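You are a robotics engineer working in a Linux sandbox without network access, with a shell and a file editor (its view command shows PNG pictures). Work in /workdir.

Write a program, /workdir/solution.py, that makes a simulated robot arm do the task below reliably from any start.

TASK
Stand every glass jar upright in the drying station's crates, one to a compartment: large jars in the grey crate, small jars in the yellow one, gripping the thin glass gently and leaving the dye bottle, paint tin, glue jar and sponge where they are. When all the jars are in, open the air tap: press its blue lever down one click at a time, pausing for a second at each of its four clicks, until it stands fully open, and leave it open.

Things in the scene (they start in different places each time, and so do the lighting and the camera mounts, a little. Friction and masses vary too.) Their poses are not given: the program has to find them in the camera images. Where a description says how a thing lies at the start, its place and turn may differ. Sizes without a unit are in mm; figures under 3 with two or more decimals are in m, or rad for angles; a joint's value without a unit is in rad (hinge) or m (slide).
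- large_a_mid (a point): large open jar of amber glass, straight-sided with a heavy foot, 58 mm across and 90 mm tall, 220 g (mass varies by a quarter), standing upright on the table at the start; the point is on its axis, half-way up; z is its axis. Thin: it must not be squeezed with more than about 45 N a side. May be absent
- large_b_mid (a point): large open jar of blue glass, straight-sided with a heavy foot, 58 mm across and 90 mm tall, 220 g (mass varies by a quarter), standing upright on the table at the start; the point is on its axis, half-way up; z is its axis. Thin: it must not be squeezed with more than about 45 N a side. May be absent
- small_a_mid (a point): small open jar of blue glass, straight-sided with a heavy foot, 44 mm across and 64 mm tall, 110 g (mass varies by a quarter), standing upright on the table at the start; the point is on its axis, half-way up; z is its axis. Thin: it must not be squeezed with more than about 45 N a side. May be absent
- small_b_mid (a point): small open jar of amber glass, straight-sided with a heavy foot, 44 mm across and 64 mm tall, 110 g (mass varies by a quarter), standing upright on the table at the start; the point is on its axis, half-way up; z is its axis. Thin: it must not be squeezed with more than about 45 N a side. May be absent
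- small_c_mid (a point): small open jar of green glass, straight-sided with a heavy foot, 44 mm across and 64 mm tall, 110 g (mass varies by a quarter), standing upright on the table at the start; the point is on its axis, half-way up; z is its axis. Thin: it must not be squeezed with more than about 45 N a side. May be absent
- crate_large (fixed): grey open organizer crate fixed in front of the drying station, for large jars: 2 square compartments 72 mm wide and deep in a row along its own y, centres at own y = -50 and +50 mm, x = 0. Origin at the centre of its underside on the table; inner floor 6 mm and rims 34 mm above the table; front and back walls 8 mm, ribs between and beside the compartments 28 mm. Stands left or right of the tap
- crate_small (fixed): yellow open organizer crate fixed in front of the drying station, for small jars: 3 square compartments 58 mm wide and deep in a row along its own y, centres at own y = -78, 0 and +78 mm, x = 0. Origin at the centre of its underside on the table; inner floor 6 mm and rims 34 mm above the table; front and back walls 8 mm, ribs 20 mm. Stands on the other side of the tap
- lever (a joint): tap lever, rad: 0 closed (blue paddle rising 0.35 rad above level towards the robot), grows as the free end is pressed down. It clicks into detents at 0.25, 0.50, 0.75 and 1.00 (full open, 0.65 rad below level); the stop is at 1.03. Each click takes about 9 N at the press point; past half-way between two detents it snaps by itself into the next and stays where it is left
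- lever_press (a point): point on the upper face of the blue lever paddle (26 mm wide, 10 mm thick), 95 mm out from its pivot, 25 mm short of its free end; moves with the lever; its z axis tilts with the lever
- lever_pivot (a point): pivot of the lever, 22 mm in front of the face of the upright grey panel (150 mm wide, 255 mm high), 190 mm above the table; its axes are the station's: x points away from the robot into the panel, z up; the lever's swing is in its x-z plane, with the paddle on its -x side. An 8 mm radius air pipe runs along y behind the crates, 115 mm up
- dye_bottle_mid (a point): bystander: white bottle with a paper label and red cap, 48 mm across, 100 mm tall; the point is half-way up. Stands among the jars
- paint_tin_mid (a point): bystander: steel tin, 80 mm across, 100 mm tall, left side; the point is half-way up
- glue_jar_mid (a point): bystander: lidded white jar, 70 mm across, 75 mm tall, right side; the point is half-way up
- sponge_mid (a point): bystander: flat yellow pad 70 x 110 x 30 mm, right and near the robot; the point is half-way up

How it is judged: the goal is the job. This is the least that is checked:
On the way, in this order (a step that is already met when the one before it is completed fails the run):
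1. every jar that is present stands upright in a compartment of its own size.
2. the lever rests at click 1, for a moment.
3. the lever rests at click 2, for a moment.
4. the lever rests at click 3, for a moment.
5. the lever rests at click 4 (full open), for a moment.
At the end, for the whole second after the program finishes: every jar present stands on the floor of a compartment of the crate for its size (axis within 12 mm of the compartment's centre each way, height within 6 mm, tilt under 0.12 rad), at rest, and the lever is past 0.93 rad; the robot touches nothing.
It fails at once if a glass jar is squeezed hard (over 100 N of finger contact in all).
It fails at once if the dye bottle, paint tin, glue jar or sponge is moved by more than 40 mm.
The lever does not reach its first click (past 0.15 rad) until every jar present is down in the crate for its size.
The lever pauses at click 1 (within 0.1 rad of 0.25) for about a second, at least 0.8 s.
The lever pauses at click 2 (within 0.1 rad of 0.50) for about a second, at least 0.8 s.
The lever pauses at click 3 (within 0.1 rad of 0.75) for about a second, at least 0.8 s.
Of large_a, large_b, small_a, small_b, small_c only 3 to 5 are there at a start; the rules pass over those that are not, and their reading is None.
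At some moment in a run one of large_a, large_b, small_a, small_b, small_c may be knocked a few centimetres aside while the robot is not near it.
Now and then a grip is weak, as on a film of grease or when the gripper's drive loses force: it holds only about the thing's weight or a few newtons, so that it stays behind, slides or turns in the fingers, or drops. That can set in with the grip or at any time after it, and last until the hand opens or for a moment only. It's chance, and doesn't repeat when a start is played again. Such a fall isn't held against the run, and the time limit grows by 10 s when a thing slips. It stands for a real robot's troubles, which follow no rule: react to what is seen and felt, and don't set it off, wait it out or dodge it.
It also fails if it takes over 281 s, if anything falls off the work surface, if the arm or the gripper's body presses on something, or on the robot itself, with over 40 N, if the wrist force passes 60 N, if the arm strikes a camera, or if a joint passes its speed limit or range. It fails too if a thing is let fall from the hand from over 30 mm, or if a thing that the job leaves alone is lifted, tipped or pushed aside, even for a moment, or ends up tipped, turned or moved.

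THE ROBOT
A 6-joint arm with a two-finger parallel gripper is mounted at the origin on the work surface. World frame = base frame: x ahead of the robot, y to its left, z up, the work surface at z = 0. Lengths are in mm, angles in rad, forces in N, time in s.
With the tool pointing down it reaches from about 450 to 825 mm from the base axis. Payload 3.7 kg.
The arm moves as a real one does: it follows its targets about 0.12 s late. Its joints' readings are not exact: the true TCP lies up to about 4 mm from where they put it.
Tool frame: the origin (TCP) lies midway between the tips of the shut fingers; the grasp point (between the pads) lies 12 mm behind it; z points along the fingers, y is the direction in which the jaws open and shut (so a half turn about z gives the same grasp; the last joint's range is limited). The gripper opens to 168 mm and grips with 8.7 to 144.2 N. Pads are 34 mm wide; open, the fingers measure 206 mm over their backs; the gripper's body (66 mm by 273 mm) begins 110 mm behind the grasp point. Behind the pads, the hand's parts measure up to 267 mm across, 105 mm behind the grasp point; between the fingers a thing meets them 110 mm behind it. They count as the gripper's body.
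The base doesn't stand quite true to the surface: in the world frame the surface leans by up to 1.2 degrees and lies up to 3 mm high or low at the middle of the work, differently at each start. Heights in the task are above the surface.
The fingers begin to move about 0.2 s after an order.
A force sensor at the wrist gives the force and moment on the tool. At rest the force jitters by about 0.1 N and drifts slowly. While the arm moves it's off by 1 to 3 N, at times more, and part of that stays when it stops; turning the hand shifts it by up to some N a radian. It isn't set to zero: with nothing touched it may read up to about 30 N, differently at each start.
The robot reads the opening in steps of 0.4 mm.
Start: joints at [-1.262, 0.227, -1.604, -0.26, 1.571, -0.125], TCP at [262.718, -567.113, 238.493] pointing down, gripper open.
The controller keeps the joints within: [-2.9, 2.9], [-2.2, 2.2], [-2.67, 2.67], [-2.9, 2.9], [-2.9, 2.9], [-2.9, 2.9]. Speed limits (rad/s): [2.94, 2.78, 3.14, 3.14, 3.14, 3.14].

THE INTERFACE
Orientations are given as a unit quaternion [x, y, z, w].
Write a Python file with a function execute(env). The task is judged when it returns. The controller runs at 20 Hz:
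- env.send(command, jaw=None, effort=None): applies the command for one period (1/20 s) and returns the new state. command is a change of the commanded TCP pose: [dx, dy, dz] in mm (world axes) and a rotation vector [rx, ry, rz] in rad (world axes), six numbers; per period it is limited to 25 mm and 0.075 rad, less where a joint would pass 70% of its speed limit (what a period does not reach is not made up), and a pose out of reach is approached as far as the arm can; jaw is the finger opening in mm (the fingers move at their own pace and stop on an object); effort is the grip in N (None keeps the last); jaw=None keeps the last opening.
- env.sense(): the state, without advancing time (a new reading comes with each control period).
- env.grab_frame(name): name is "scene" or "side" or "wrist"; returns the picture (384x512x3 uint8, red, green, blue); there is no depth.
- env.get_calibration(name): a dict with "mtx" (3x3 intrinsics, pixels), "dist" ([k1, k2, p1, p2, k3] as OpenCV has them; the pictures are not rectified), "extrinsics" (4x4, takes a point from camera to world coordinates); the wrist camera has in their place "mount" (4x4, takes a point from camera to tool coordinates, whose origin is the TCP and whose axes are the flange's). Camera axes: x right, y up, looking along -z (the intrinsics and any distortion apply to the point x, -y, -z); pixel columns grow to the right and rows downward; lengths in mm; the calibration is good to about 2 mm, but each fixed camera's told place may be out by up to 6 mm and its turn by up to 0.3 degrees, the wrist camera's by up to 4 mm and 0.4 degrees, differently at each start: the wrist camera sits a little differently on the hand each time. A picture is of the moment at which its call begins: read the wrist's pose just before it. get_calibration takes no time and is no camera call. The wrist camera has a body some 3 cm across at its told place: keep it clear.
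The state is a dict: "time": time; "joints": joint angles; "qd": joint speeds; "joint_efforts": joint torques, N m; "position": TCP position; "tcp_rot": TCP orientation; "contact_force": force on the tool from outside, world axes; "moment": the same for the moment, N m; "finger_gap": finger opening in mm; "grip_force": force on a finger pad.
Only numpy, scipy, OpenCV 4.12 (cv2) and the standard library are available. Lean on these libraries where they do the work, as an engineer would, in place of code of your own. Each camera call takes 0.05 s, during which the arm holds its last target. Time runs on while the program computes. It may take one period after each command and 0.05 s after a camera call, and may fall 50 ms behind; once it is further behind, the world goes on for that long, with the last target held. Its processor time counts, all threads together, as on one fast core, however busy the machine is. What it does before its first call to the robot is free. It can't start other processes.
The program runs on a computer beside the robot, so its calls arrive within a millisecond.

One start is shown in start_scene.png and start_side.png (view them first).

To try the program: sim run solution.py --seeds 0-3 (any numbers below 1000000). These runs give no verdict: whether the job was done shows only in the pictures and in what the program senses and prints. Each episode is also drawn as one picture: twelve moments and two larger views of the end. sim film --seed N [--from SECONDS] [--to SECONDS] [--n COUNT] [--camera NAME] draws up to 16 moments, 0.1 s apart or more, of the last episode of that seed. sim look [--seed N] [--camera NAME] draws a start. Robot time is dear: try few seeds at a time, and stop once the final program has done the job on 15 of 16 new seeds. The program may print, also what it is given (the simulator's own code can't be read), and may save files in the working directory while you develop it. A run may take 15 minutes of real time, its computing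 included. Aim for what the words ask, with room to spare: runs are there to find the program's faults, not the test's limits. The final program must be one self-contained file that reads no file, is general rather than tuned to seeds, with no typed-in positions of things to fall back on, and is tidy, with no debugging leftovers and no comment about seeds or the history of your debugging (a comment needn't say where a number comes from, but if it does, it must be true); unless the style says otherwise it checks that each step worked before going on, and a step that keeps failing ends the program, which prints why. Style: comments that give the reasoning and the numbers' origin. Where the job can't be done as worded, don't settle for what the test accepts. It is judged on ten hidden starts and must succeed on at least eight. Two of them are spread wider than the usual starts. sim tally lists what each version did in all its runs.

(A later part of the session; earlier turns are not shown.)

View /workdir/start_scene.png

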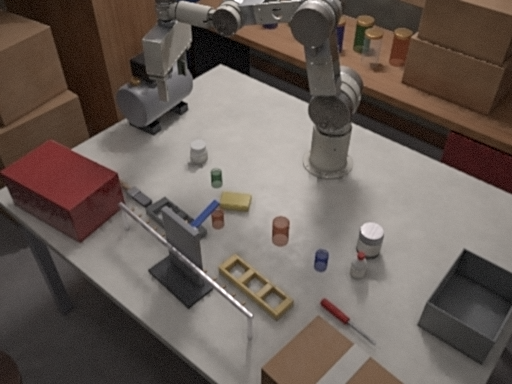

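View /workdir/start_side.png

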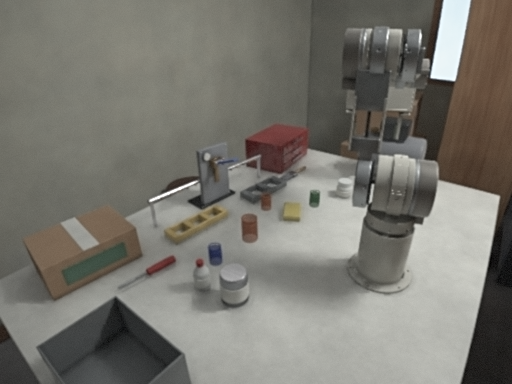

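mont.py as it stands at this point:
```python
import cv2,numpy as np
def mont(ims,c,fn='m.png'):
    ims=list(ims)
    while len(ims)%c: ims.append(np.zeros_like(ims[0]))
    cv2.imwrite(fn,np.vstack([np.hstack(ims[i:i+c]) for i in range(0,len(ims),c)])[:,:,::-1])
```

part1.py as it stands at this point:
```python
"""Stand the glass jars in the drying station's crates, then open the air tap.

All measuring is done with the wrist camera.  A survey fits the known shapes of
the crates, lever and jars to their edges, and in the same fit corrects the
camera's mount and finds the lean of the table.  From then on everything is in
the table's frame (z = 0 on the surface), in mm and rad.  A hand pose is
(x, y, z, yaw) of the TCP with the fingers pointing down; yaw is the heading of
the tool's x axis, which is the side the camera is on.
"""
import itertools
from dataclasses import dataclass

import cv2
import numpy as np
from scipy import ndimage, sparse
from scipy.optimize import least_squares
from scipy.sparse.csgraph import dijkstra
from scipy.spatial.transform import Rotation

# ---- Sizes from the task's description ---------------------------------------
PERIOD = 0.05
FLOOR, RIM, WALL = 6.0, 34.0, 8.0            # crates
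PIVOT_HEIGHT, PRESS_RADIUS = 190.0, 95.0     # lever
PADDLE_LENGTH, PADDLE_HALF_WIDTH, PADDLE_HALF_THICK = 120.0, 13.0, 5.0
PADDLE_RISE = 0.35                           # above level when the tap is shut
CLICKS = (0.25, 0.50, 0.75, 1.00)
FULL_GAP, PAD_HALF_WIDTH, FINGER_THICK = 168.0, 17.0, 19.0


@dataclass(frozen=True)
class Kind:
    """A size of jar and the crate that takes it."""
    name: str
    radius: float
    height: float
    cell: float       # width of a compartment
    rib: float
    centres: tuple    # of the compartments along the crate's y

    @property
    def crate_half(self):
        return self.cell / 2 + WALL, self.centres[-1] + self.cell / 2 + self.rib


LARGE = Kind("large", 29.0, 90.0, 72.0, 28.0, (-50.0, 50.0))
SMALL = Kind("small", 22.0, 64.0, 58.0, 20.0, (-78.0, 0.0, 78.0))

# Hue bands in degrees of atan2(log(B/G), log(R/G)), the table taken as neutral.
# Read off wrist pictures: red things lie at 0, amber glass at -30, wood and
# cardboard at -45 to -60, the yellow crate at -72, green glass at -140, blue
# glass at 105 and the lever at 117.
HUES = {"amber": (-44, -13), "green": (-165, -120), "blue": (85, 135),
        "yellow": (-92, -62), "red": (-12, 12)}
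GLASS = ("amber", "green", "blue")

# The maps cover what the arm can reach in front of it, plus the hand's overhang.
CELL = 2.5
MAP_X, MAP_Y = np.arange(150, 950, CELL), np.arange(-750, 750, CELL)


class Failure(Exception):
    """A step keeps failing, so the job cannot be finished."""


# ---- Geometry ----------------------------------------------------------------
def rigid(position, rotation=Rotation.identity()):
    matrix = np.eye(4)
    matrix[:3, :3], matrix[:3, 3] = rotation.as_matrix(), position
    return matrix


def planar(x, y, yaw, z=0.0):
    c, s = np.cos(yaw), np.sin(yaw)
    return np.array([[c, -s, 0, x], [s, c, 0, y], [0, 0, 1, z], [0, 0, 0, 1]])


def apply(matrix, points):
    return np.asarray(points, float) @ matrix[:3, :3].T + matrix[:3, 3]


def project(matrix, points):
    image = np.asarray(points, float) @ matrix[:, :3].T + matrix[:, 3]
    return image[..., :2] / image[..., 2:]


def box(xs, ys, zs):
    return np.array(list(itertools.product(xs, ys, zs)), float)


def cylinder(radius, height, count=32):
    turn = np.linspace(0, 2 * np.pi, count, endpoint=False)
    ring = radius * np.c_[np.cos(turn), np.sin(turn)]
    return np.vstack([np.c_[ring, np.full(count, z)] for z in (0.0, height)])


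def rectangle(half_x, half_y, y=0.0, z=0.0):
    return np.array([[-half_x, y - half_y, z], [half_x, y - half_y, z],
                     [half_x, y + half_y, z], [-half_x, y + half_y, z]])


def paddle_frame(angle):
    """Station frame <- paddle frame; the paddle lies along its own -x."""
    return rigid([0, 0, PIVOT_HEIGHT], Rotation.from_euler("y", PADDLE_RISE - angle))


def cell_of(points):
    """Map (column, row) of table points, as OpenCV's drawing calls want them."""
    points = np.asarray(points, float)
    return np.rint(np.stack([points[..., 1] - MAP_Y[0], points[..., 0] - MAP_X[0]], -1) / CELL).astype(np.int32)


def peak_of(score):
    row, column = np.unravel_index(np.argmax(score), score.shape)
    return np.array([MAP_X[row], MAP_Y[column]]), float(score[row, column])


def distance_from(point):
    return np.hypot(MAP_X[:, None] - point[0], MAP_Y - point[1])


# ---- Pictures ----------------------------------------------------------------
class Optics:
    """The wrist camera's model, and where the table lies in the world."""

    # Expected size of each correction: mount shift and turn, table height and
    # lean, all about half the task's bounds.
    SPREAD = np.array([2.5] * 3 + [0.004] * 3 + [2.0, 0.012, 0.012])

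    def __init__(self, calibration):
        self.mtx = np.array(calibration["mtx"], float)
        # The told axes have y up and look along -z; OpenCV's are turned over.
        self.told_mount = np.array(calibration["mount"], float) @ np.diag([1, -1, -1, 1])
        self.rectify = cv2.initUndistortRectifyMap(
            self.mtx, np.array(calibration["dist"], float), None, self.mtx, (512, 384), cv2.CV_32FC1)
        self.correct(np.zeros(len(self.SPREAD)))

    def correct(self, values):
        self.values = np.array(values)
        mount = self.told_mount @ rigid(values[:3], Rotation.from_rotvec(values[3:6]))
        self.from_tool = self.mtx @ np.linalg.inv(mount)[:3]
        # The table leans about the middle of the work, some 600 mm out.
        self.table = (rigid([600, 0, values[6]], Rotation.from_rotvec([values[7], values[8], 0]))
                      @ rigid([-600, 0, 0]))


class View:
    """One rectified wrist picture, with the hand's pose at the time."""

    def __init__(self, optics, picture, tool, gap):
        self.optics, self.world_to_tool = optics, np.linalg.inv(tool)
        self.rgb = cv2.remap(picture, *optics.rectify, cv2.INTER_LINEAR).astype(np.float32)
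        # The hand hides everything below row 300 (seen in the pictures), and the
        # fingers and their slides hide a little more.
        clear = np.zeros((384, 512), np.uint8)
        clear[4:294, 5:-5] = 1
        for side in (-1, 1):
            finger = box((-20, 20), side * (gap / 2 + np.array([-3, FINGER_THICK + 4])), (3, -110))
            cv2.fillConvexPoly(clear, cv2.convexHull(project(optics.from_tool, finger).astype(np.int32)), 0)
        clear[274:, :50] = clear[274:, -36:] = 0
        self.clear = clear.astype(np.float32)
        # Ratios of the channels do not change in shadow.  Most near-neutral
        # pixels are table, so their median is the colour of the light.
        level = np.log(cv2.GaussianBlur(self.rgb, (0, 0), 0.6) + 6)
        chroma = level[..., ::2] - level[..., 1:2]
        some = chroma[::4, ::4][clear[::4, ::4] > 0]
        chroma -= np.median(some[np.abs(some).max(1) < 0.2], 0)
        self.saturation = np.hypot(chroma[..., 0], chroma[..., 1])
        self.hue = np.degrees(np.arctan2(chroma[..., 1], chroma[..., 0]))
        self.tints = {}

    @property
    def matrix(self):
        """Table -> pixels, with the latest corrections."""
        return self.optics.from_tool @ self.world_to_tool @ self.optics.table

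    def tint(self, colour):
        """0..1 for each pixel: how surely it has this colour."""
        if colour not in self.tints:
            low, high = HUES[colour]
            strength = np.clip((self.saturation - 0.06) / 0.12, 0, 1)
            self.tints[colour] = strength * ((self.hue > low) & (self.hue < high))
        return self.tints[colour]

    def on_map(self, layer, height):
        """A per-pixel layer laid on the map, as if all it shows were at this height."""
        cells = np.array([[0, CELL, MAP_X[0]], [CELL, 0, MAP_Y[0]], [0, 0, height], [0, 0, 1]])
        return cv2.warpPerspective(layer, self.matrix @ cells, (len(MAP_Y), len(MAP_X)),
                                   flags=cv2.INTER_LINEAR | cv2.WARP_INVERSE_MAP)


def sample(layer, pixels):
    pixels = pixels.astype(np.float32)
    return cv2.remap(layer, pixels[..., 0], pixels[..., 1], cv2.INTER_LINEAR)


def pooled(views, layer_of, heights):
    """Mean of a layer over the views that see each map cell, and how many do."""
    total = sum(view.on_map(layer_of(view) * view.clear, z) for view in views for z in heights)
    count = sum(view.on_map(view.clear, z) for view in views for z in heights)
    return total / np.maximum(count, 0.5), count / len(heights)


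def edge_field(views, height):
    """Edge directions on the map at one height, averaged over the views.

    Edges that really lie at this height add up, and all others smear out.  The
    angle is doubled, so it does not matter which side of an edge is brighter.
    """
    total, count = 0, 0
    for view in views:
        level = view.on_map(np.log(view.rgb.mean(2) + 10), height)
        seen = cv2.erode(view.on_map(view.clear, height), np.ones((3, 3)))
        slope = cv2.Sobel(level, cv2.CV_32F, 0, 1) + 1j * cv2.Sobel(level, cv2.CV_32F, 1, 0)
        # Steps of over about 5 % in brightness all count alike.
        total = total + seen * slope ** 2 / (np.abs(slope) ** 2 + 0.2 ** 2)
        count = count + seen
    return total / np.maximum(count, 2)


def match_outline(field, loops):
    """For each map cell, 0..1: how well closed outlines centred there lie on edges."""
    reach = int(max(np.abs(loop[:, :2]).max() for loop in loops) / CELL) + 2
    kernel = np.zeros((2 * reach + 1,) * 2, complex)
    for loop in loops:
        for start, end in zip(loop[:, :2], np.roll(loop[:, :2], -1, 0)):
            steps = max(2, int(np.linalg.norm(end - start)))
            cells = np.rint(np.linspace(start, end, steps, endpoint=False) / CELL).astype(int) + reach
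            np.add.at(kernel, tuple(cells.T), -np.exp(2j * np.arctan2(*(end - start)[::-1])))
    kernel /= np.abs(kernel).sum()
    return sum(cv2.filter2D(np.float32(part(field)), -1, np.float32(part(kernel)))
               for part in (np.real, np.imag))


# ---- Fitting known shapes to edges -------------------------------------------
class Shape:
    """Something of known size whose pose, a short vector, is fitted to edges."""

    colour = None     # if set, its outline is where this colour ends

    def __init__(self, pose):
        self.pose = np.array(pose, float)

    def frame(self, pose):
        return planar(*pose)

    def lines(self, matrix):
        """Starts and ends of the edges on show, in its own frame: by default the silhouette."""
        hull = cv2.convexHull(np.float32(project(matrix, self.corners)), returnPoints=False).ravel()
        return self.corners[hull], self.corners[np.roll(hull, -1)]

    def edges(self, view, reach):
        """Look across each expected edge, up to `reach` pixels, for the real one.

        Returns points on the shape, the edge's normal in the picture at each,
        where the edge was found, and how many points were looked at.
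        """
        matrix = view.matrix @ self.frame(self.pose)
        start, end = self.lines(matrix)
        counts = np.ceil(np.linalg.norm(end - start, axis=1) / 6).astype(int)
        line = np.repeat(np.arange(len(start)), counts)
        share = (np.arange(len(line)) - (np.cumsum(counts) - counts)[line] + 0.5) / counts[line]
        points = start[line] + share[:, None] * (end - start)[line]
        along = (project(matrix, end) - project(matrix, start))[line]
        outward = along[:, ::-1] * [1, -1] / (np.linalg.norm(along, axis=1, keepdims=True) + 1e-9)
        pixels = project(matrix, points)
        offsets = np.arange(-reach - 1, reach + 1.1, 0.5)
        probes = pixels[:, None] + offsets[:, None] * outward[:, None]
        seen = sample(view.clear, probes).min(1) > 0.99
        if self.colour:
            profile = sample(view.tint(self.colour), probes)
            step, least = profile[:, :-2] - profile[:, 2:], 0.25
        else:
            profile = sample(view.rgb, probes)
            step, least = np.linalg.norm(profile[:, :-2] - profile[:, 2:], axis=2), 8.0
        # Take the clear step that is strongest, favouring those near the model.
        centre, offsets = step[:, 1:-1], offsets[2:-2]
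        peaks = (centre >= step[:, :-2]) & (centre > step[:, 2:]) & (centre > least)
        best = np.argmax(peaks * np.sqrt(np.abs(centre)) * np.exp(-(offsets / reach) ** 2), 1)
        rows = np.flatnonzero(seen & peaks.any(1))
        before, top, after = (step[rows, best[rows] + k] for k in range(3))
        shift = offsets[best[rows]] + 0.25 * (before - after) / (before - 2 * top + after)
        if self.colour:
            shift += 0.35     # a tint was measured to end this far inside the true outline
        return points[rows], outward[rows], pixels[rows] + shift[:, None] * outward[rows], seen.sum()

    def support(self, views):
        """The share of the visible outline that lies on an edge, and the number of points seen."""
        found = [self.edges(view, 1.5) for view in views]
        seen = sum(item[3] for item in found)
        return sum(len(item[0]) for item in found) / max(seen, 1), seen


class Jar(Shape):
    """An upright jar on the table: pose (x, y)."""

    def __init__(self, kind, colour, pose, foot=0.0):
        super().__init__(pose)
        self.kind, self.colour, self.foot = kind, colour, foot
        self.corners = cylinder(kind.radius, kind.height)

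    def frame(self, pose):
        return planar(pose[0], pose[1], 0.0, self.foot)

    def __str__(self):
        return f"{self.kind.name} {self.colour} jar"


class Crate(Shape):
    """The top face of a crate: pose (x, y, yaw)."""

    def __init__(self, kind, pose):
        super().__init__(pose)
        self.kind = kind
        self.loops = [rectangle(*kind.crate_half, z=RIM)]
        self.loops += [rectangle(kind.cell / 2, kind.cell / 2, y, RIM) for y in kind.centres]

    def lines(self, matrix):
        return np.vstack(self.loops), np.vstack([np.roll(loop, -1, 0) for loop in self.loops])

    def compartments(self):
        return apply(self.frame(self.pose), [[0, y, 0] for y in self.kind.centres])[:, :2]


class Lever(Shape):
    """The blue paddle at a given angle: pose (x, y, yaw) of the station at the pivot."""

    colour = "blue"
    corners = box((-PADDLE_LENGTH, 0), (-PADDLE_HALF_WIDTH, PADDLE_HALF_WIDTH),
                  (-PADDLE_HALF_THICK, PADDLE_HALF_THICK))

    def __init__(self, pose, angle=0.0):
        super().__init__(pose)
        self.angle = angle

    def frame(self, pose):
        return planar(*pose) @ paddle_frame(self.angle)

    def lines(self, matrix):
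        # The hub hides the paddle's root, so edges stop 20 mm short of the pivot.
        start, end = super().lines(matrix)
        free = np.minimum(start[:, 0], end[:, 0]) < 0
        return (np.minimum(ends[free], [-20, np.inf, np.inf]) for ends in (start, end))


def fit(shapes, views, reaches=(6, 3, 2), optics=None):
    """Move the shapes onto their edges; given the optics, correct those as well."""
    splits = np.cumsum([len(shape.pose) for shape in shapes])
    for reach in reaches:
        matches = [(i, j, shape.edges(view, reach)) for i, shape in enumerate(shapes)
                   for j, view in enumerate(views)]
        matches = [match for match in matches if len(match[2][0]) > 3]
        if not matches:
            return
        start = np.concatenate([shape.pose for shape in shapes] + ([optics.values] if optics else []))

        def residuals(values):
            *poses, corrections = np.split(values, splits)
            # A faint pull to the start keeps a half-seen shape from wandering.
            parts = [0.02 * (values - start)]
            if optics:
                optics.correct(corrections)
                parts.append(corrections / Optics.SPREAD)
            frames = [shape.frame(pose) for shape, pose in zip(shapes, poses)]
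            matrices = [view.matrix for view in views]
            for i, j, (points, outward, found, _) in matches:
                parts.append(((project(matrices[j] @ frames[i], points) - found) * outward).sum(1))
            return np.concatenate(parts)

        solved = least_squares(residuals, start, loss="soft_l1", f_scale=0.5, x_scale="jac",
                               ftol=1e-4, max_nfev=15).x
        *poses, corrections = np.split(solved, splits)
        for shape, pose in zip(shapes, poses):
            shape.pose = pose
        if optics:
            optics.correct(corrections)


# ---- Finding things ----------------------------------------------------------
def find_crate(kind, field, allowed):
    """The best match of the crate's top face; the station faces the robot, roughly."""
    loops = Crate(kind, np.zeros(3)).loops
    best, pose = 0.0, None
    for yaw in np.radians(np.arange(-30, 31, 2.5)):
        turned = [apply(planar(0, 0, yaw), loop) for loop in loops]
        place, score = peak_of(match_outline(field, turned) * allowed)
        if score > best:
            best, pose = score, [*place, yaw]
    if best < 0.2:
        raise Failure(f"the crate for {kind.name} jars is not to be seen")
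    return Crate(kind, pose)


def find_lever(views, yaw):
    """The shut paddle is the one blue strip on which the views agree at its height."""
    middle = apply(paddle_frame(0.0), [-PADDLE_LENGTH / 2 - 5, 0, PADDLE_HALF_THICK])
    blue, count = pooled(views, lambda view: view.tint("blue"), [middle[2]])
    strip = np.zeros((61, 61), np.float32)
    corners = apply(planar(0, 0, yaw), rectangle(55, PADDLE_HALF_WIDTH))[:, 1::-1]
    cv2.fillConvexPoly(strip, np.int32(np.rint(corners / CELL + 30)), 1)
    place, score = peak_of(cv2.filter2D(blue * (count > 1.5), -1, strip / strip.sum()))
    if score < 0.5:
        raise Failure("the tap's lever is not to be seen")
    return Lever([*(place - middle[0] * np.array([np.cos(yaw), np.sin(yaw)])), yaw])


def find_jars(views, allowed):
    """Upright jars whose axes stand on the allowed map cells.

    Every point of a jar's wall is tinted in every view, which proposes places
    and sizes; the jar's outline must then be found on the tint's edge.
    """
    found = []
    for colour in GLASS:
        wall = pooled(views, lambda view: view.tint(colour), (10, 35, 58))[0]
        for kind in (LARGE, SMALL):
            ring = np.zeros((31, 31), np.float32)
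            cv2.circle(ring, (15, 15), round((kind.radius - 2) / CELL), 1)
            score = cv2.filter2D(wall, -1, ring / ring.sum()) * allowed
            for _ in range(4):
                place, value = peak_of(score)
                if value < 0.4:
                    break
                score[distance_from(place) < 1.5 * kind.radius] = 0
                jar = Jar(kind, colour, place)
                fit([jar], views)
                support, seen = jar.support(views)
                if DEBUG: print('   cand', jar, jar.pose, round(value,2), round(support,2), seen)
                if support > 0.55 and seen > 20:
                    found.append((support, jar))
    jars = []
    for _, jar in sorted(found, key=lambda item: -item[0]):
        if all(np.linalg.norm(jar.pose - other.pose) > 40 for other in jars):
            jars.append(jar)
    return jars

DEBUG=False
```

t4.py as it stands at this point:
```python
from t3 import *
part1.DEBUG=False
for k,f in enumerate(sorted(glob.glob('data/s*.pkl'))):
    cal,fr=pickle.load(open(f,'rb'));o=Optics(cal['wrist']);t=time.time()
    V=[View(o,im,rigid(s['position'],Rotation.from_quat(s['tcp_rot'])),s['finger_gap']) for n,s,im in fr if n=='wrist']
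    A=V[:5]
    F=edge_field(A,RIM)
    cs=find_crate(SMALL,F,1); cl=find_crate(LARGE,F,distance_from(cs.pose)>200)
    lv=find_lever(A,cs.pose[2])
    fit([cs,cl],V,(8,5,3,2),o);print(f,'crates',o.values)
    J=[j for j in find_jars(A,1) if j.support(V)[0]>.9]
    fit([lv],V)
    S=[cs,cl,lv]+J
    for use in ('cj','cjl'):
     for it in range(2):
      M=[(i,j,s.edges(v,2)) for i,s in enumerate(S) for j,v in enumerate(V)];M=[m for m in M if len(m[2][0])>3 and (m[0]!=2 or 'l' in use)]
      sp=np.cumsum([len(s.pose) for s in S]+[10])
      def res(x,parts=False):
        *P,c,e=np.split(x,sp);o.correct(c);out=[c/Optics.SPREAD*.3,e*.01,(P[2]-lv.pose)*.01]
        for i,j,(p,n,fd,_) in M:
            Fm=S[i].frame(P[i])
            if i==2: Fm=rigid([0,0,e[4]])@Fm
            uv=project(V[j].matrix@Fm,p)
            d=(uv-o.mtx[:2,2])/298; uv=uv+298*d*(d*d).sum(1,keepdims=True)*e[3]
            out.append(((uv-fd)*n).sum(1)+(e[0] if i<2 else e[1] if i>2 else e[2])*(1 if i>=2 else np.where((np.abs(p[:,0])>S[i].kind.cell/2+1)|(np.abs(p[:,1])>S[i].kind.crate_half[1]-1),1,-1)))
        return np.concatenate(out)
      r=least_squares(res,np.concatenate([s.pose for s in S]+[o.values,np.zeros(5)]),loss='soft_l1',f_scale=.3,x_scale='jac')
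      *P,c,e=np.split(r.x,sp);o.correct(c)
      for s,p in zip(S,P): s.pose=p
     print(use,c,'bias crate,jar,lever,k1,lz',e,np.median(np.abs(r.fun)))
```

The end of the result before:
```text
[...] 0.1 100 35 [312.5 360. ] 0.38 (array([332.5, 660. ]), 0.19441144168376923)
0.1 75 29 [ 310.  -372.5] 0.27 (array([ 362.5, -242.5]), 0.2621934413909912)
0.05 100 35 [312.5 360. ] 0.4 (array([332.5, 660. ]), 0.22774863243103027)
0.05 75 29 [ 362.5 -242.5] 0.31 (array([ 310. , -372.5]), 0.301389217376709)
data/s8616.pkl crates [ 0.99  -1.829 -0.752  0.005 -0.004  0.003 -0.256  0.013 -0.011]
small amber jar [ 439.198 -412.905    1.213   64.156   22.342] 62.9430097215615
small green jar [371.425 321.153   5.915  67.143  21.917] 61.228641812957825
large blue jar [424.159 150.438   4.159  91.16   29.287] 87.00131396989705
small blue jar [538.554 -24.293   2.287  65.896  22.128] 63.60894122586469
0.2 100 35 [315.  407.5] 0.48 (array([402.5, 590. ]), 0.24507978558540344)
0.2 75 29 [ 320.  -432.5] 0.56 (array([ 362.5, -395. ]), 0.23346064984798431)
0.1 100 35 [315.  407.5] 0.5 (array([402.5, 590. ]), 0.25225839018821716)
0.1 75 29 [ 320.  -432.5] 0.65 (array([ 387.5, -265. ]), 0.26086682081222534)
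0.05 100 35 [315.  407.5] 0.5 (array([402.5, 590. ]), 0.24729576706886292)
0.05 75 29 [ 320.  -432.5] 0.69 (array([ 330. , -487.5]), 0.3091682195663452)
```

```bash
cd /workdir; python3 - <<'E'
s=open('part1.py').read()
s=s.replace('''        self.corners = cylinder(kind.radius, kind.height)
''','''        # The lowest 2.5 mm show no tint in the pictures.
        self.corners = cylinder(kind.radius, kind.height - 2.5) + [0, 0, 2.5]
''')
s=s.replace("import itertools\n","import copy\nimport itertools\n")
s=s.replace('''    def on_map(self''','''    def without(self, corners):
        """This view, less what a convex body with these corners hides."""
        view = copy.copy(self)
        view.clear = self.clear.copy()
        if (apply(self.matrix, corners)[:, 2] > 20).all():
            cv2.fillConvexPoly(view.clear, cv2.convexHull(np.int32(project(self.matrix, corners))), 0)
        return view

    def on_map(self''')
s=s.replace("about 5 % in brightness","about 4 % in brightness").replace("0.2 ** 2","0.15 ** 2")
s=s[:s.index("def find_jars")]
s+='''def jars_in(view, allowed, colours=GLASS):
    """The upright jars that one view shows on the allowed map cells.

    Every point of a jar's wall is tinted, which proposes places and sizes; the
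    jar's outline must then be found on the tint's edge.
    """
    jars = []
    for colour in colours:
        wall = sum(view.on_map(view.tint(colour) * view.clear, z) for z in (10, 35, 58)) / 3
        for kind in (LARGE, SMALL):
            ring = np.zeros((31, 31), np.float32)
            cv2.circle(ring, (15, 15), round((kind.radius - 2) / CELL), 1)
            score = cv2.filter2D(wall, -1, ring / ring.sum()) * allowed
            for _ in range(3):
                place, value = peak_of(score)
                if value < 0.6:
                    break
                score[distance_from(place) < 2 * kind.radius] = 0
                jar = Jar(kind, colour, place)
                fit([jar], [view], (5, 2))
                if jar.shown_in(view):
                    jars.append(jar)
    return jars


def find_jars(views, allowed):
    """Upright jars by name (no two have the same size and colour).

    Two views must agree on a jar.  One may be knocked aside between views, so
    the place seen last is the one that counts.
    """
    best = {}
    for view in views:
        for jar in jars_in(view, allowed):
            showing = [i for i, other in enumerate(views) if jar.shown_in(other)]
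            rank = (max(showing), len(showing))
            if len(showing) >= 2 and rank > best.get(str(jar), ((-1, 0),))[0]:
                best[str(jar)] = rank, jar, [views[i] for i in showing]
    for _, jar, showing in best.values():
        fit([jar], showing, (3, 2))
    return {name: item[1] for name, item in best.items()}


def find_can(views, circles, allowed):
    """Where an upright round thing stands, from its circular edges (height, radius)."""
    return peak_of(sum(match_outline(edge_field(views, z), [cylinder(radius, 0)[:32]])
                       for z, radius in circles) * allowed)[0]


def find_dye_bottle(views, allowed):
    """Its cap is the only small red spot 96 mm up, with nothing red around it."""
    red, count = pooled(views, lambda view: view.tint("red"), [96])
    spot = cv2.circle(np.zeros((21, 21), np.float32), (10, 10), 3, 1, -1)
    ring = cv2.circle(np.zeros((21, 21), np.float32), (10, 10), 9, 1, 2)
    return peak_of(cv2.filter2D(red * (count > 1.5), -1, spot / spot.sum() - 2 * ring / ring.sum()) * allowed)[0]


def carve_clutter(views):
    """An upper bound on the height of red, wooden and yellow things (boxes, tools, sponge).

    A column is filled from the table up for as long as nearly all views see
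    such a colour there.
    """
    def filled(colour, z):
        share, count = pooled(views, lambda view: view.tint(colour), [z])
        return cv2.morphologyEx(np.uint8((share > 0.7) & (count > 1.5)), cv2.MORPH_OPEN, np.ones((3, 3))) > 0

    heights, standing = np.zeros((len(MAP_X), len(MAP_Y)), np.uint8), True
    for z in range(10, 200, 15):
        standing = standing & filled("warm", z)
        heights[standing] = z + 15
    # Carving leaves a roof over flat things, but the sponge is known to be 30 mm high.
    heights[ndimage.binary_dilation(filled("yellow", 15), iterations=3)] = 30
    return heights


def raise_to(heights, outline, height):
    """Enter a convex thing, by points of its outline, into a height map."""
    layer = cv2.fillConvexPoly(np.zeros_like(heights), cv2.convexHull(cell_of(outline)), int(height))
    np.maximum(heights, layer, out=heights)


# ---- Planning ----------------------------------------------------------------
REACH = (415.0, 815.0)      # the elbow's limits were worked out as about 390 and 880 mm
WRIST_TURN = 2.5            # yaw from straight out; joint 6 ends at 2.9 and is offset by 0.2
YAWS = np.radians(np.arange(-195, 196, 15))
STRIDE = 4                  # map cells to a planning cell (10 mm)


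def hand_parts(gap, jar=None, grip=0.0):
    """Outlines of the hand's parts from above, and how far over the TCP each begins."""
    parts = [(rectangle(PAD_HALF_WIDTH, gap / 2 + FINGER_THICK), 0.0),
             (rectangle(33, 137), 117.0),                     # the gripper's body
             (box((33, 113), (-22, 22), (0,)), 200.0)]        # the camera and its bracket
    if jar:
        parts.append((cylinder(jar.kind.radius, 0), -grip))
    return parts


def clearances(heights, place, z, parts):
    """For each of YAWS, the hand's sideways room in mm when it is at a place."""
    room = np.where(np.abs(YAWS - np.arctan2(place[1], place[0])) < WRIST_TURN, np.inf, -1.0)
    for outline, bottom in parts:
        free = np.uint8(heights < z + bottom - 4)
        distance = cv2.distanceTransform(free, cv2.DIST_L2, 5) * CELL
        for i, yaw in enumerate(YAWS):
            covered = np.zeros_like(heights)
            raise_to(covered, apply(planar(*place, yaw), outline), 1)
            room[i] = min(room[i], distance[covered > 0].min())
    return room


def lowest_heights(heights, parts, margin):
    """[yaw, row, column]: the lowest TCP height at which the hand clears everything."""
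    coarse = ndimage.maximum_filter(heights, 2)[::2, ::2]
    lowest = []
    for yaw in YAWS:
        layers = []
        for outline, bottom in parts:
            kernel = np.zeros((81, 81), np.uint8)
            corners = apply(planar(0, 0, yaw), outline)[:, 1::-1] / (2 * CELL) + 40
            cv2.fillConvexPoly(kernel, cv2.convexHull(np.int32(np.rint(corners))), 1)
            kernel = np.uint8(cv2.distanceTransform(1 - kernel, cv2.DIST_L2, 5) * 2 * CELL <= margin)
            layers.append(cv2.dilate(coarse, kernel)[::STRIDE // 2, ::STRIDE // 2] + np.float32(10 - bottom))
        lowest.append(np.max(layers, 0))
    return np.array(lowest)


def plan_carry(heights, parts, level, start, start_room, goal, goal_room):
    """Hand poses from above `start` to above `goal`, at `level` wherever that is free.

    The search over (yaw, x, y) goes round things in preference to over them, so
    that glass is never high up or above something else, and it also chooses the
    yaw at both ends, by the room there.
    """
    lowest = np.maximum(lowest_heights(heights, parts, 10), level)
    roomy = np.maximum(lowest_heights(heights, parts, 30), level)
    weight = 1 + (lowest - level) / 2 + 1.5 * (roomy > level)
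    yaw, x, y = np.meshgrid(YAWS, MAP_X[::STRIDE], MAP_Y[::STRIDE], indexing="ij")
    radii = [np.hypot(*end) for end in (start, goal)]
    usable = ((np.hypot(x, y) > min(REACH[0], min(radii) - 10)) & (np.hypot(x, y) < max(radii) + 60)
              & (y > min(start[1], goal[1]) - 200) & (y < max(start[1], goal[1]) + 200)
              & (np.abs(yaw - np.arctan2(y, x)) < WRIST_TURN + 0.1))
    count = usable.sum()
    node = np.full(usable.shape, -1)
    node[usable] = np.arange(count)
    padded, weight = np.pad(node, 1, constant_values=-1), weight[usable]
    links = []
    for move in itertools.product((-1, 0, 1), repeat=3):
        if move > (0, 0, 0):
            there = np.roll(padded, move, (0, 1, 2))[1:-1, 1:-1, 1:-1][usable]
            here = np.flatnonzero(there >= 0)
            length = np.linalg.norm(np.multiply(move, (20, 10, 10)))      # 15 degrees count as 20 mm
            links.append((here, there[here], length * (weight[here] + weight[there[here]]) / 2))
    for terminal, place, room in ((count, start, start_room), (count + 1, goal, goal_room)):
        column, row = np.rint(cell_of(place) / STRIDE).astype(int)
        good = (room >= min(12, room.max())) & (node[:, row, column] >= 0)
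        # Each mm of room short of 30 is worth a detour; the offset keeps the
        # search from using a terminal as a short cut.
        links.append((np.full(good.sum(), terminal), node[good, row, column],
                      1e5 + 40 * np.maximum(30 - room[good], 0)))
    here, there, cost = map(np.concatenate, zip(*links))
    graph = sparse.csr_matrix((cost, (here, there)), (count + 2,) * 2)
    _, onward = dijkstra(graph, False, count + 1, return_predecessors=True)
    route = [onward[count]]
    while 0 <= onward[route[-1]] < count:
        route.append(onward[route[-1]])
    if route[0] < 0:
        raise Failure("there is no way from the jar to its crate")
    path = np.c_[x[usable], y[usable], np.zeros(count), yaw[usable]][route + route[-1:]]
    path[0, :2], path[-1, :2] = start, goal
    # Round the corners off, then take the height from the rounded path.
    path = ndimage.gaussian_filter1d(np.pad(path.repeat(2, 0), ((8, 8), (0, 0)), "edge"), 2, axis=0)
    index = np.rint([(path[:, 3] - YAWS[0]) / (YAWS[1] - YAWS[0]), *(cell_of(path).T[::-1] / STRIDE)])
    needed = np.maximum(lowest_heights(heights, parts, 5)[tuple(index.astype(int))], level)
    path[:, 2] = ndimage.uniform_filter1d(ndimage.maximum_filter1d(needed, 11), 7)
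    return path


# ---- The arm -----------------------------------------------------------------
TRAVEL_HEIGHT = 295.0       # the fingertips pass 40 mm over the panel, the tallest thing
TURN_SPEED = 1.1            # rad/s; with joint 1's share this stays within joint 6's limit


class Arm:
    """Smooth, force-guarded moves in the table's frame."""

    def __init__(self, env):
        self.env, self.optics = env, Optics(env.get_calibration("wrist"))
        self.state = env.sense()
        self.height_error = 0.0       # how much higher things are to the touch than to the camera
        self.target = self.tool()
        self.pose = np.array([*self.target[:3, 3], np.arctan2(self.target[1, 0], self.target[0, 0])])

    def tool(self):
        return rigid(self.state["position"], Rotation.from_quat(self.state["tcp_rot"]))

    def position(self):
        """Where the TCP is now; it trails the commanded pose."""
        return apply(np.linalg.inv(self.optics.table), self.state["position"]) - [0, 0, self.height_error]

    def step(self, pose, **grip):
        x, y, z, yaw = self.pose = np.array(pose, float)
        goal = self.optics.table @ planar(x, y, yaw, z + self.height_error) @ np.diag([1, -1, -1, 1])
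        turn = Rotation.from_matrix(goal[:3, :3] @ self.target[:3, :3].T).as_rotvec()
        self.state = self.env.send(np.r_[goal[:3, 3] - self.target[:3, 3], turn], **grip)
        self.target = goal

    def wait(self, seconds):
        """Hold still; returns the mean wrist force over the last few periods."""
        forces = []
        for _ in range(round(seconds / PERIOD)):
            self.step(self.pose)
            forces.append(self.state["contact_force"])
        return np.mean(forces[-3:], 0)

    def settle(self):
        """Wait for rest, and make up for any part of a move that the controller dropped."""
        for _ in range(20):
            self.step(self.pose)
            if np.abs(self.state["qd"]).max() < 0.01:
                break
        tool = self.tool()
        if np.abs(tool - self.target)[:3, 3].max() > 4 or np.abs(tool - self.target)[:3, :3].max() > 0.02:
            self.target = tool
            self.wait(0.4)

    def follow(self, path, speed, limit=20.0, stop=None):
        """Run through the poses.  Returns False if it stopped short: because the
        wrist force changed by over `limit` N, or because stop() said so."""
        path = np.vstack([self.pose, path])
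        legs = np.diff(path, axis=0)
        times = np.r_[0, np.cumsum(np.hypot(np.linalg.norm(legs[:, :3], axis=1) / speed,
                                            legs[:, 3] / TURN_SPEED) + 1e-9)]
        # Constant speed, blended in and out at about 1 m/s^2.
        count, blend = int(times[-1] / PERIOD) + 1, 1 + round(max(speed, 300 * np.abs(legs[:, 3]).sum().clip(0, 1)) / 50)
        shares = np.convolve(np.ones(count), np.ones(blend)).cumsum() / (count * blend)
        rest = self.state["contact_force"]
        for share in shares:
            self.step([np.interp(share * times[-1], times, column) for column in path.T])
            if np.linalg.norm(self.state["contact_force"] - rest) > limit or (stop and stop()):
                return False
        return True

    def move_to_height(self, z, speed=250.0, **guards):
        return self.follow([[*self.pose[:2], z, self.pose[3]]], speed, **guards)

    def travel(self, x, y, yaw):
        """Go up and over everything, in an arc about the base so as to stay in reach."""
        if self.pose[2] < TRAVEL_HEIGHT:
            self.move_to_height(TRAVEL_HEIGHT, limit=np.inf)
        radius = np.linspace(np.hypot(*self.pose[:2]), np.hypot(x, y), 20)
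        bearing = np.linspace(np.arctan2(self.pose[1], self.pose[0]), np.arctan2(y, x), 20)
        if not self.follow(np.c_[radius * np.cos(bearing), radius * np.sin(bearing),
                                 np.full(20, TRAVEL_HEIGHT), np.linspace(self.pose[3], yaw, 20)], 380.0):
            raise Failure("the hand met something where nothing should be")

    def feel_down(self, z, speed, limit):
        """Creep down towards z; returns the height of a touch, or None."""
        self.settle()
        if self.move_to_height(z, speed, limit=limit):
            return None
        # The target has run on ahead of the hand: take it back at once.
        touch = self.position()[2]
        self.step([*self.pose[:2], touch, self.pose[3]])
        return touch

    def jaws(self, gap, effort=None, wait=True):
        """Order an opening, and if told to wait, return the gap at which the fingers stop."""
        self.step(self.pose, jaw=gap, effort=effort)
        gaps = []
        while wait and len(gaps) < 80 and (len(gaps) < 9 or np.ptp(gaps[-4:]) > 0.5):
            self.step(self.pose)
            gaps.append(self.state["finger_gap"])
        return self.state["finger_gap"]

    def snap(self):
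        self.state = self.env.sense()
        return View(self.optics, self.env.grab_frame("wrist"), self.tool(), self.state["finger_gap"])

    def look(self):
        self.settle()
        return self.snap()


# ---- The job -----------------------------------------------------------------
GRIP_FORCE = 20.0       # under half of what the glass takes, and 7 times a large jar's weight
JAW_ROOM = 11.0         # between each open finger and the jar
CARRY_HEIGHT = RIM + 10   # of a jar's foot: just over the crates
# Fingertips this far over the jar's foot: as deep as will still clear the rim in the crate.
GRIP_HEIGHT = {SMALL: 35.0, LARGE: 48.0}


class Job:
    def __init__(self, env):
        self.arm = Arm(env)
        self.loose, self.placed = {}, {}      # jars by name

    def say(self, text):
        print(f"{self.arm.state['time']:6.1f} s  {text}")

    # -- Looking round

    def sweep(self, radius, degrees):
        views = []
        for bearing in np.radians(degrees):
            self.arm.travel(radius * np.cos(bearing), radius * np.sin(bearing), bearing)
            views.append(self.arm.look())
        return views

    def survey(self):
        """Find everything, and calibrate the camera and the table's height."""
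        arm = self.arm
        views = self.sweep(670, range(-55, 56, 22)) + self.sweep(520, range(57, -58, -19))
        field = edge_field(views, RIM)
        small = find_crate(SMALL, field, 1)
        large = find_crate(LARGE, field, distance_from(small.pose) > 250)
        self.crates = {SMALL: small, LARGE: large}
        self.lever = find_lever(views, small.pose[2])
        fixtures = [small, large, self.lever]
        fit(fixtures, views, (8, 5, 3), arm.optics)
        self.fixed = self.map_station()
        self.open_table = (cv2.dilate(self.fixed * (self.fixed < 200), np.ones((9, 9))) == 0) & (distance_from((0, 0)) < 850)
        self.loose = find_jars([self.past_station(view) for view in views], self.open_table)

        # Seen with the hand turned both ways and from near, the crates tell an
        # error of the mount apart from an error of their own places.
        close = []
        for crate in sorted((small, large), key=lambda crate: crate.pose[1]):
            side = np.sign(crate.pose[1] - self.lever.pose[1])
            arm.travel(*crate.pose[:2], crate.pose[2] + side * np.radians(105))
            close.append(arm.look())
            arm.move_to_height(170)
            close.append(arm.look())
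        fit(fixtures + list(self.loose.values()), views + close, (3, 2, 2), arm.optics)
        if min(shape.support(views)[0] for shape in fixtures) < 0.5:
            raise Failure("the crates and the lever do not match their descriptions")
        self.fixed = np.maximum(self.map_station(), self.map_bystanders(views + close))
        self.touch(crate)
        self.say("found " + ", ".join(self.loose))

    def touch(self, crate):
        """The camera cannot tell how far the fingertips reach, so feel for a crate's rib."""
        arm = self.arm
        arm.jaws(0.0)
        rib = crate.compartments()[np.argsort(np.abs(crate.compartments()[:, 1]))[-2:]].mean(0)
        arm.follow([[*rib, RIM + 12, arm.pose[3]]], 150.0)
        touch = arm.feel_down(RIM - 12, 8.0, 4.0)
        if touch is None:
            raise Failure("the crate's rim is not at the height at which it was seen")
        arm.height_error = touch - RIM
        arm.pose[2] -= arm.height_error
        arm.move_to_height(170, limit=np.inf)
        arm.jaws(FULL_GAP, wait=False)

    def map_station(self):
        heights = np.zeros((len(MAP_X), len(MAP_Y)), np.uint8)
        station = planar(*self.lever.pose)
        # Sizes that the task does not give were measured in wrist pictures.
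        for xs, ys, top in (((-116, 0), (-15, 15), 238),        # paddle
                            ((-18, 22), (-45, 45), 235),        # valve
                            ((5, 45), (-76, 76), 255),          # panel and gauge
                            ((28, 60), (-320, 320), 124)):      # pipe and nozzles
            raise_to(heights, apply(station, box(xs, ys, (0,))), top)
        for crate in self.crates.values():
            raise_to(heights, apply(planar(*crate.pose), crate.loops[0]), RIM)
        return heights

    def past_station(self, view):
        """The view without the paddle, which is blue like glass, and the panel."""
        paddle = apply(self.lever.frame(self.lever.pose), box((-124, 0), (-16, 16), (-8, 8)))
        panel = apply(planar(*self.lever.pose), box((0, 45), (-78, 78), (0, 258)))
        return view.without(paddle).without(panel)

    def map_bystanders(self, views):
        views = [self.past_station(view) for view in views]
        heights = carve_clutter(views)
        heights[cv2.dilate(self.fixed, np.ones((13, 13))) > 0] = 0
        for jar in self.loose.values():
            heights[distance_from(jar.pose) < jar.kind.radius + 15] = 0
        taken = np.maximum(self.with_jars(self.fixed), heights)
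        free = cv2.distanceTransform(np.uint8(taken == 0), cv2.DIST_L2, 5) * CELL
        bottle = find_dye_bottle(views, self.open_table)
        allowed = (free > 30) & (distance_from(bottle) > 55)
        # The lids' radii were measured in the pictures.
        tin = find_can(views, ((100, 35), (5, 39)), allowed & (MAP_Y > 0))
        glue = find_can(views, ((75, 29), (5, 33)), allowed & (MAP_Y < 0))
        for place, radius, height in ((bottle, 24, 100), (tin, 40, 100), (glue, 35, 75)):
            heights[distance_from(place) < radius + 3] = height + 3
        return heights

    def with_jars(self, heights, but=None):
        heights = heights.copy()
        for jar in [*self.loose.values(), *self.placed.values()]:
            if jar is not but:
                raise_to(heights, apply(jar.frame(jar.pose), jar.corners), jar.foot + jar.kind.height)
        return heights

    # -- Jars

    def free_compartment(self, kind):
        """The empty compartment furthest from the tap, so the hand has most room."""
        free = [place for place in self.crates[kind].compartments()
                if all(np.linalg.norm(place - jar.pose) > 30 for jar in self.placed.values())]
        return max(free, key=lambda place: np.linalg.norm(place - self.lever.pose[:2]))

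    def transfer(self, jar):
        arm, kind = self.arm, jar.kind
        grip, opening = GRIP_HEIGHT[kind], 2 * (kind.radius + JAW_ROOM)
        bearing = np.arctan2(jar.pose[1], jar.pose[0])
        arm.travel(*jar.pose, bearing)
        fit([jar], [self.past_station(arm.look())])
        goal = self.free_compartment(kind)
        heights = self.with_jars(self.fixed, but=jar)
        a = clearances(heights, jar.pose, grip, hand_parts(opening))
        b = clearances(heights, goal, FLOOR + grip, hand_parts(opening))
        arm.jaws(opening + 30, wait=False)
        path = plan_carry(heights, hand_parts(2 * kind.radius, jar, grip), CARRY_HEIGHT + grip, jar.pose, a, goal, b)
        self.say(f"{jar} {jar.pose} room {np.interp(path[0,3],YAWS,a)} {np.interp(path[-1,3],YAWS,b)} yaw {path[[0,-1],3]} top {path[:,2].max()-grip}")
        arm.travel(*jar.pose, path[0, 3])
        arm.move_to_height(135)
        before = jar.pose
        fit([jar], [self.past_station(arm.look())])
        self.say(f"shift {jar.pose-before}")
        arm.jaws(opening)
        ok = arm.follow([[*jar.pose, 125, path[0, 3]], [*jar.pose, grip, path[0, 3]]], 120.0, limit=8)
        f0=arm.wait(0.3)
        gap = arm.jaws(0.0, GRIP_FORCE)
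        f1=arm.wait(0.2)
        arm.look()
        arm.move_to_height(path[0, 2], 100.0)
        f2=arm.wait(0.5)
        self.say(f"{ok} gap {gap} {arm.state['grip_force']} {f1-f0} {f2-f0}")
        arm.look()
        n=itertools.count()
        ok = arm.follow(path, 160.0, limit=10, stop=lambda: next(n)%12==0 and not arm.snap())
        arm.look()
        arm.move_to_height(FLOOR + grip + 7, 50.0, limit=5)
        touch = arm.feel_down(FLOOR + grip - 7, 12.0, 4.0)
        self.say(f"{ok} touch {touch-FLOOR-grip if touch else None} gap {arm.state['finger_gap']}")
        arm.look()
        arm.jaws(opening)
        arm.move_to_height(150)
        arm.jaws(FULL_GAP, wait=False)
        arm.look()
        self.placed[str(jar)] = Jar(kind, jar.colour, goal, FLOOR)
        del self.loose[str(jar)]

    # -- The tap

    def open_tap(self):
        arm, station = self.arm, planar(*self.lever.pose)
        out, half = 84.0, 15.0

        def height(angle):
            rise = PADDLE_RISE - angle
            return PIVOT_HEIGHT + out * np.tan(rise) + half * abs(np.tan(rise)) + PADDLE_HALF_THICK / np.cos(rise)

        arm.travel(*apply(station, [-out, 0, 0])[:2], self.lever.pose[2])
        arm.look()
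        arm.jaws(0.0)
        arm.move_to_height(height(0) + 8, 100.0)
        arm.settle()
        for click in CLICKS:
            arm.move_to_height(height(click - 0.06), 40.0, limit=30)
            arm.wait(1.0)
            arm.snap()
        arm.move_to_height(TRAVEL_HEIGHT)
        arm.jaws(FULL_GAP)
        arm.look()

    def run(self):
        self.survey()
        while self.loose:
            self.transfer(min(self.loose.values(), key=lambda jar: np.linalg.norm(jar.pose - self.crates[jar.kind].pose[:2])))
        self.open_tap()


def execute(env):
    job = Job(env)
    try:
        job.run()
    except Failure as reason:
        job.say(f"stopped: {reason}")
'''
s=s.replace('''    def __str__(self):
        return f"{self.kind.name}''','''    def shown_in(self, view):
        """Is most of its outline in this view, and on the edge of its tint?"""
        support, seen = self.support([view])
        return support > 0.8 and seen > 22

    def __str__(self):
        return f"{self.kind.name}''')
s=s.replace('''"red": (-12, 12)}''','''"red": (-12, 12), "warm": (-92, 12)}''').replace('"amber": (-44, -13)','"amber": (-42, -13)')
open('solution.py','w').write(s)
E
cat > dev.py <<'E'
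import sys,pickle,traceback,time
sys.path.insert(0,'/workdir')
import numpy as np
import solution as S
np.set_printoptions(precision=2,suppress=True,linewidth=160)
class Rec:
    def __init__(s,e): s.e=e;s.fr=[];s.log=[]
    def send(s,*a,**k):
        r=s.e.send(*a,**k);s.log.append(r);return r
    def sense(s): return s.e.sense()
    def get_calibration(s,n): return s.e.get_calibration(n)
    def grab_frame(s,n):
        st=s.e.sense();im=s.e.grab_frame(n);s.fr.append((n,st,im));return im
def execute(env):
    r=Rec(env);job=S.Job(r)
    try: job.run()
    except S.Failure as f: job.say(f'stopped: {f}')
    except Exception: print(traceback.format_exc())
    name=f"/workdir/data/r{int(abs(env.get_calibration('scene')['extrinsics'][0,3])*100)%10000}.pkl"
    print(name,(job.arm.optics.values*[1,1,1,1e3,1e3,1e3,1,1e3,1e3]),job.arm.height_error)
    pickle.dump(dict(cal={n:env.get_calibration(n) for n in('wrist','scene','side')},fr=r.fr,log=r.log,values=job.arm.optics.values,he=job.arm.height_error,fixed=getattr(job,'fixed',None),lever=job.lever.pose,crates={k.name:c.pose for k,c in job.crates.items()}),open(name,'wb'))
E
cat > t7.py <<'E'
# offline check of the map and planner on the recorded surveys
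from solution import *
import pickle,glob,time
from mont import *
np.set_printoptions(precision=2,suppress=True,linewidth=160)
O=[]
for k,f in enumerate(sorted(glob.glob('data/s*.pkl'))):
    cal,fr=pickle.load(open(f,'rb'));o=Optics(cal['wrist']);t=time.time()
    V=[View(o,im,rigid(s['position'],Rotation.from_quat(s['tcp_rot'])),s['finger_gap']) for n,s,im in fr if n=='wrist']
    j=Job.__new__(Job);j.placed={}
    F=edge_field(V,RIM)
    cs=find_crate(SMALL,F,1); cl=find_crate(LARGE,F,distance_from(cs.pose)>200);j.crates={SMALL:cs,LARGE:cl}
    j.lever=find_lever(V,cs.pose[2]);fit([cs,cl,j.lever],V,(8,5,3),o);j.fixed=j.map_station()
    j.open_table = (cv2.dilate(j.fixed * (j.fixed < 200), np.ones((9, 9))) == 0) & (distance_from((0, 0)) < 850)
    print(time.time()-t);j.loose=find_jars([j.past_station(v) for v in V],j.open_table);print(time.time()-t,list(j.loose))
    j.fixed=np.maximum(j.fixed,j.map_bystanders(V));print(time.time()-t)
    im=cv2.applyColorMap(j.with_jars(j.fixed),cv2.COLORMAP_TURBO)[:,:,::-1].copy()
    for jar in j.loose.values():
        t=time.time();kind=jar.kind;grip,opening=GRIP_HEIGHT[kind],2*(kind.radius+JAW_ROOM);goal=j.free_compartment(kind)
        H=j.with_jars(j.fixed,jar);a=clearances(H,jar.pose,grip,hand_parts(opening));b=clearances(H,goal,grip+6,hand_parts(opening))
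        p=plan_carry(H,hand_parts(2*kind.radius,jar,grip),CARRY_HEIGHT+grip,jar.pose,a,goal,b)
        print(jar,a.max(),b.max(),np.interp(p[0,3],YAWS,a),np.interp(p[-1,3],YAWS,b),p[[0,-1],3],p[:,2].max()-grip,time.time()-t)
        cv2.polylines(im,[cell_of(p)],False,(255,255,255))
    O.append(cv2.resize(im[::-1,::-1],None,fx=1.5,fy=1.5,interpolation=0))
mont(O,2)
E
OMP_NUM_THREADS=1 python3 t7.py
```

View /workdir/m.png

```text
1.1891677379608154
2.0556507110595703 ['small amber jar', 'large blue jar', 'small green jar', 'small blue jar', 'large amber jar']
2.6254563331604004
small amber jar 60.0 77.91473388671875 32.461246490478516 64.92249298095703 [0.79 0.79] 44.0 0.3014717102050781
large blue jar 62.914737701416016 61.930240631103516 56.930240631103516 41.46124267578125 [-0.26 -0.52] 44.0 0.34856629371643066
small green jar 32.5 74.46898651123047 32.5 61.922489166259766 [0.26 0.26] 44.0 0.288867712020874
small blue jar 55.9999885559082 74.46898651123047 37.953495025634766 57.4534912109375 [-0.26  0.79] 44.0 0.3251981735229492
large amber jar 15.492249488830566 61.930240631103516 15.0 61.930240631103516 [0. 0.] 44.0 0.3171522617340088
1.1978371143341064
2.000971555709839 ['large blue jar', 'small blue jar', 'large amber jar', 'small amber jar', 'small green jar']
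2.595478057861328
large blue jar 91.3759765625 58.93798828125 47.9534912109375 45.0 [1.57 1.57] 44.0 0.32262253761291504
small blue jar 95.49224853515625 57.5 83.93798828125 57.5 [0.52 0.  ] 44.0 0.3351461887359619
large amber jar 25.0 58.93798828125 25.0 58.93798828125 [0.   0.26] 44.0 0.3513650894165039
small amber jar 28.968997955322266 57.5 28.968997955322266 57.5 [0.52 0.  ] 44.0 0.3034656047821045
small green jar 3.5 57.5 3.5 40.453495025634766 [-2.36 -1.83] 44.0 0.30582332611083984
1.2179782390594482
2.0611512660980225 ['large amber jar', 'small amber jar', 'large blue jar']
2.6968324184417725
large amber jar 10.984498977661133 55.4534912109375 10.984498977661133 52.98448944091797 [ 0.52 -0.26] 44.0 0.32877540588378906
small amber jar 43.445743560791016 76.39923858642578 40.9844970703125 45.49999237060547 [0.   0.79] 44.0 0.3506486415863037
large blue jar 66.968994140625 55.4534912109375 58.47673797607421 52.98448944091797 [2.88 2.88] 44.0 0.29860711097717285
1.1338062286376953
1.941335916519165 ['small amber jar', 'small blue jar', 'large blue jar', 'small green jar']
2.5226991176605225
small amber jar 17.5 76.406982421875 17.5 60.9844970703125 [ 0.79 -0.79] 44.0 0.3344550132751465
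small blue jar 0.0 76.406982421875 0.0 60.9844970703125 [ 1.31 -0.79] 248.0 0.2946634292602539
large blue jar 131.3294677734375 80.0 47.437992095947266 71.99223327636719 [0. 0.] 44.0 0.31551575660705566
small green jar 43.937992095947266 76.406982421875 32.468994140625014 62.914737701416016 [2.62 2.62] 44.0 0.30188512802124023
```

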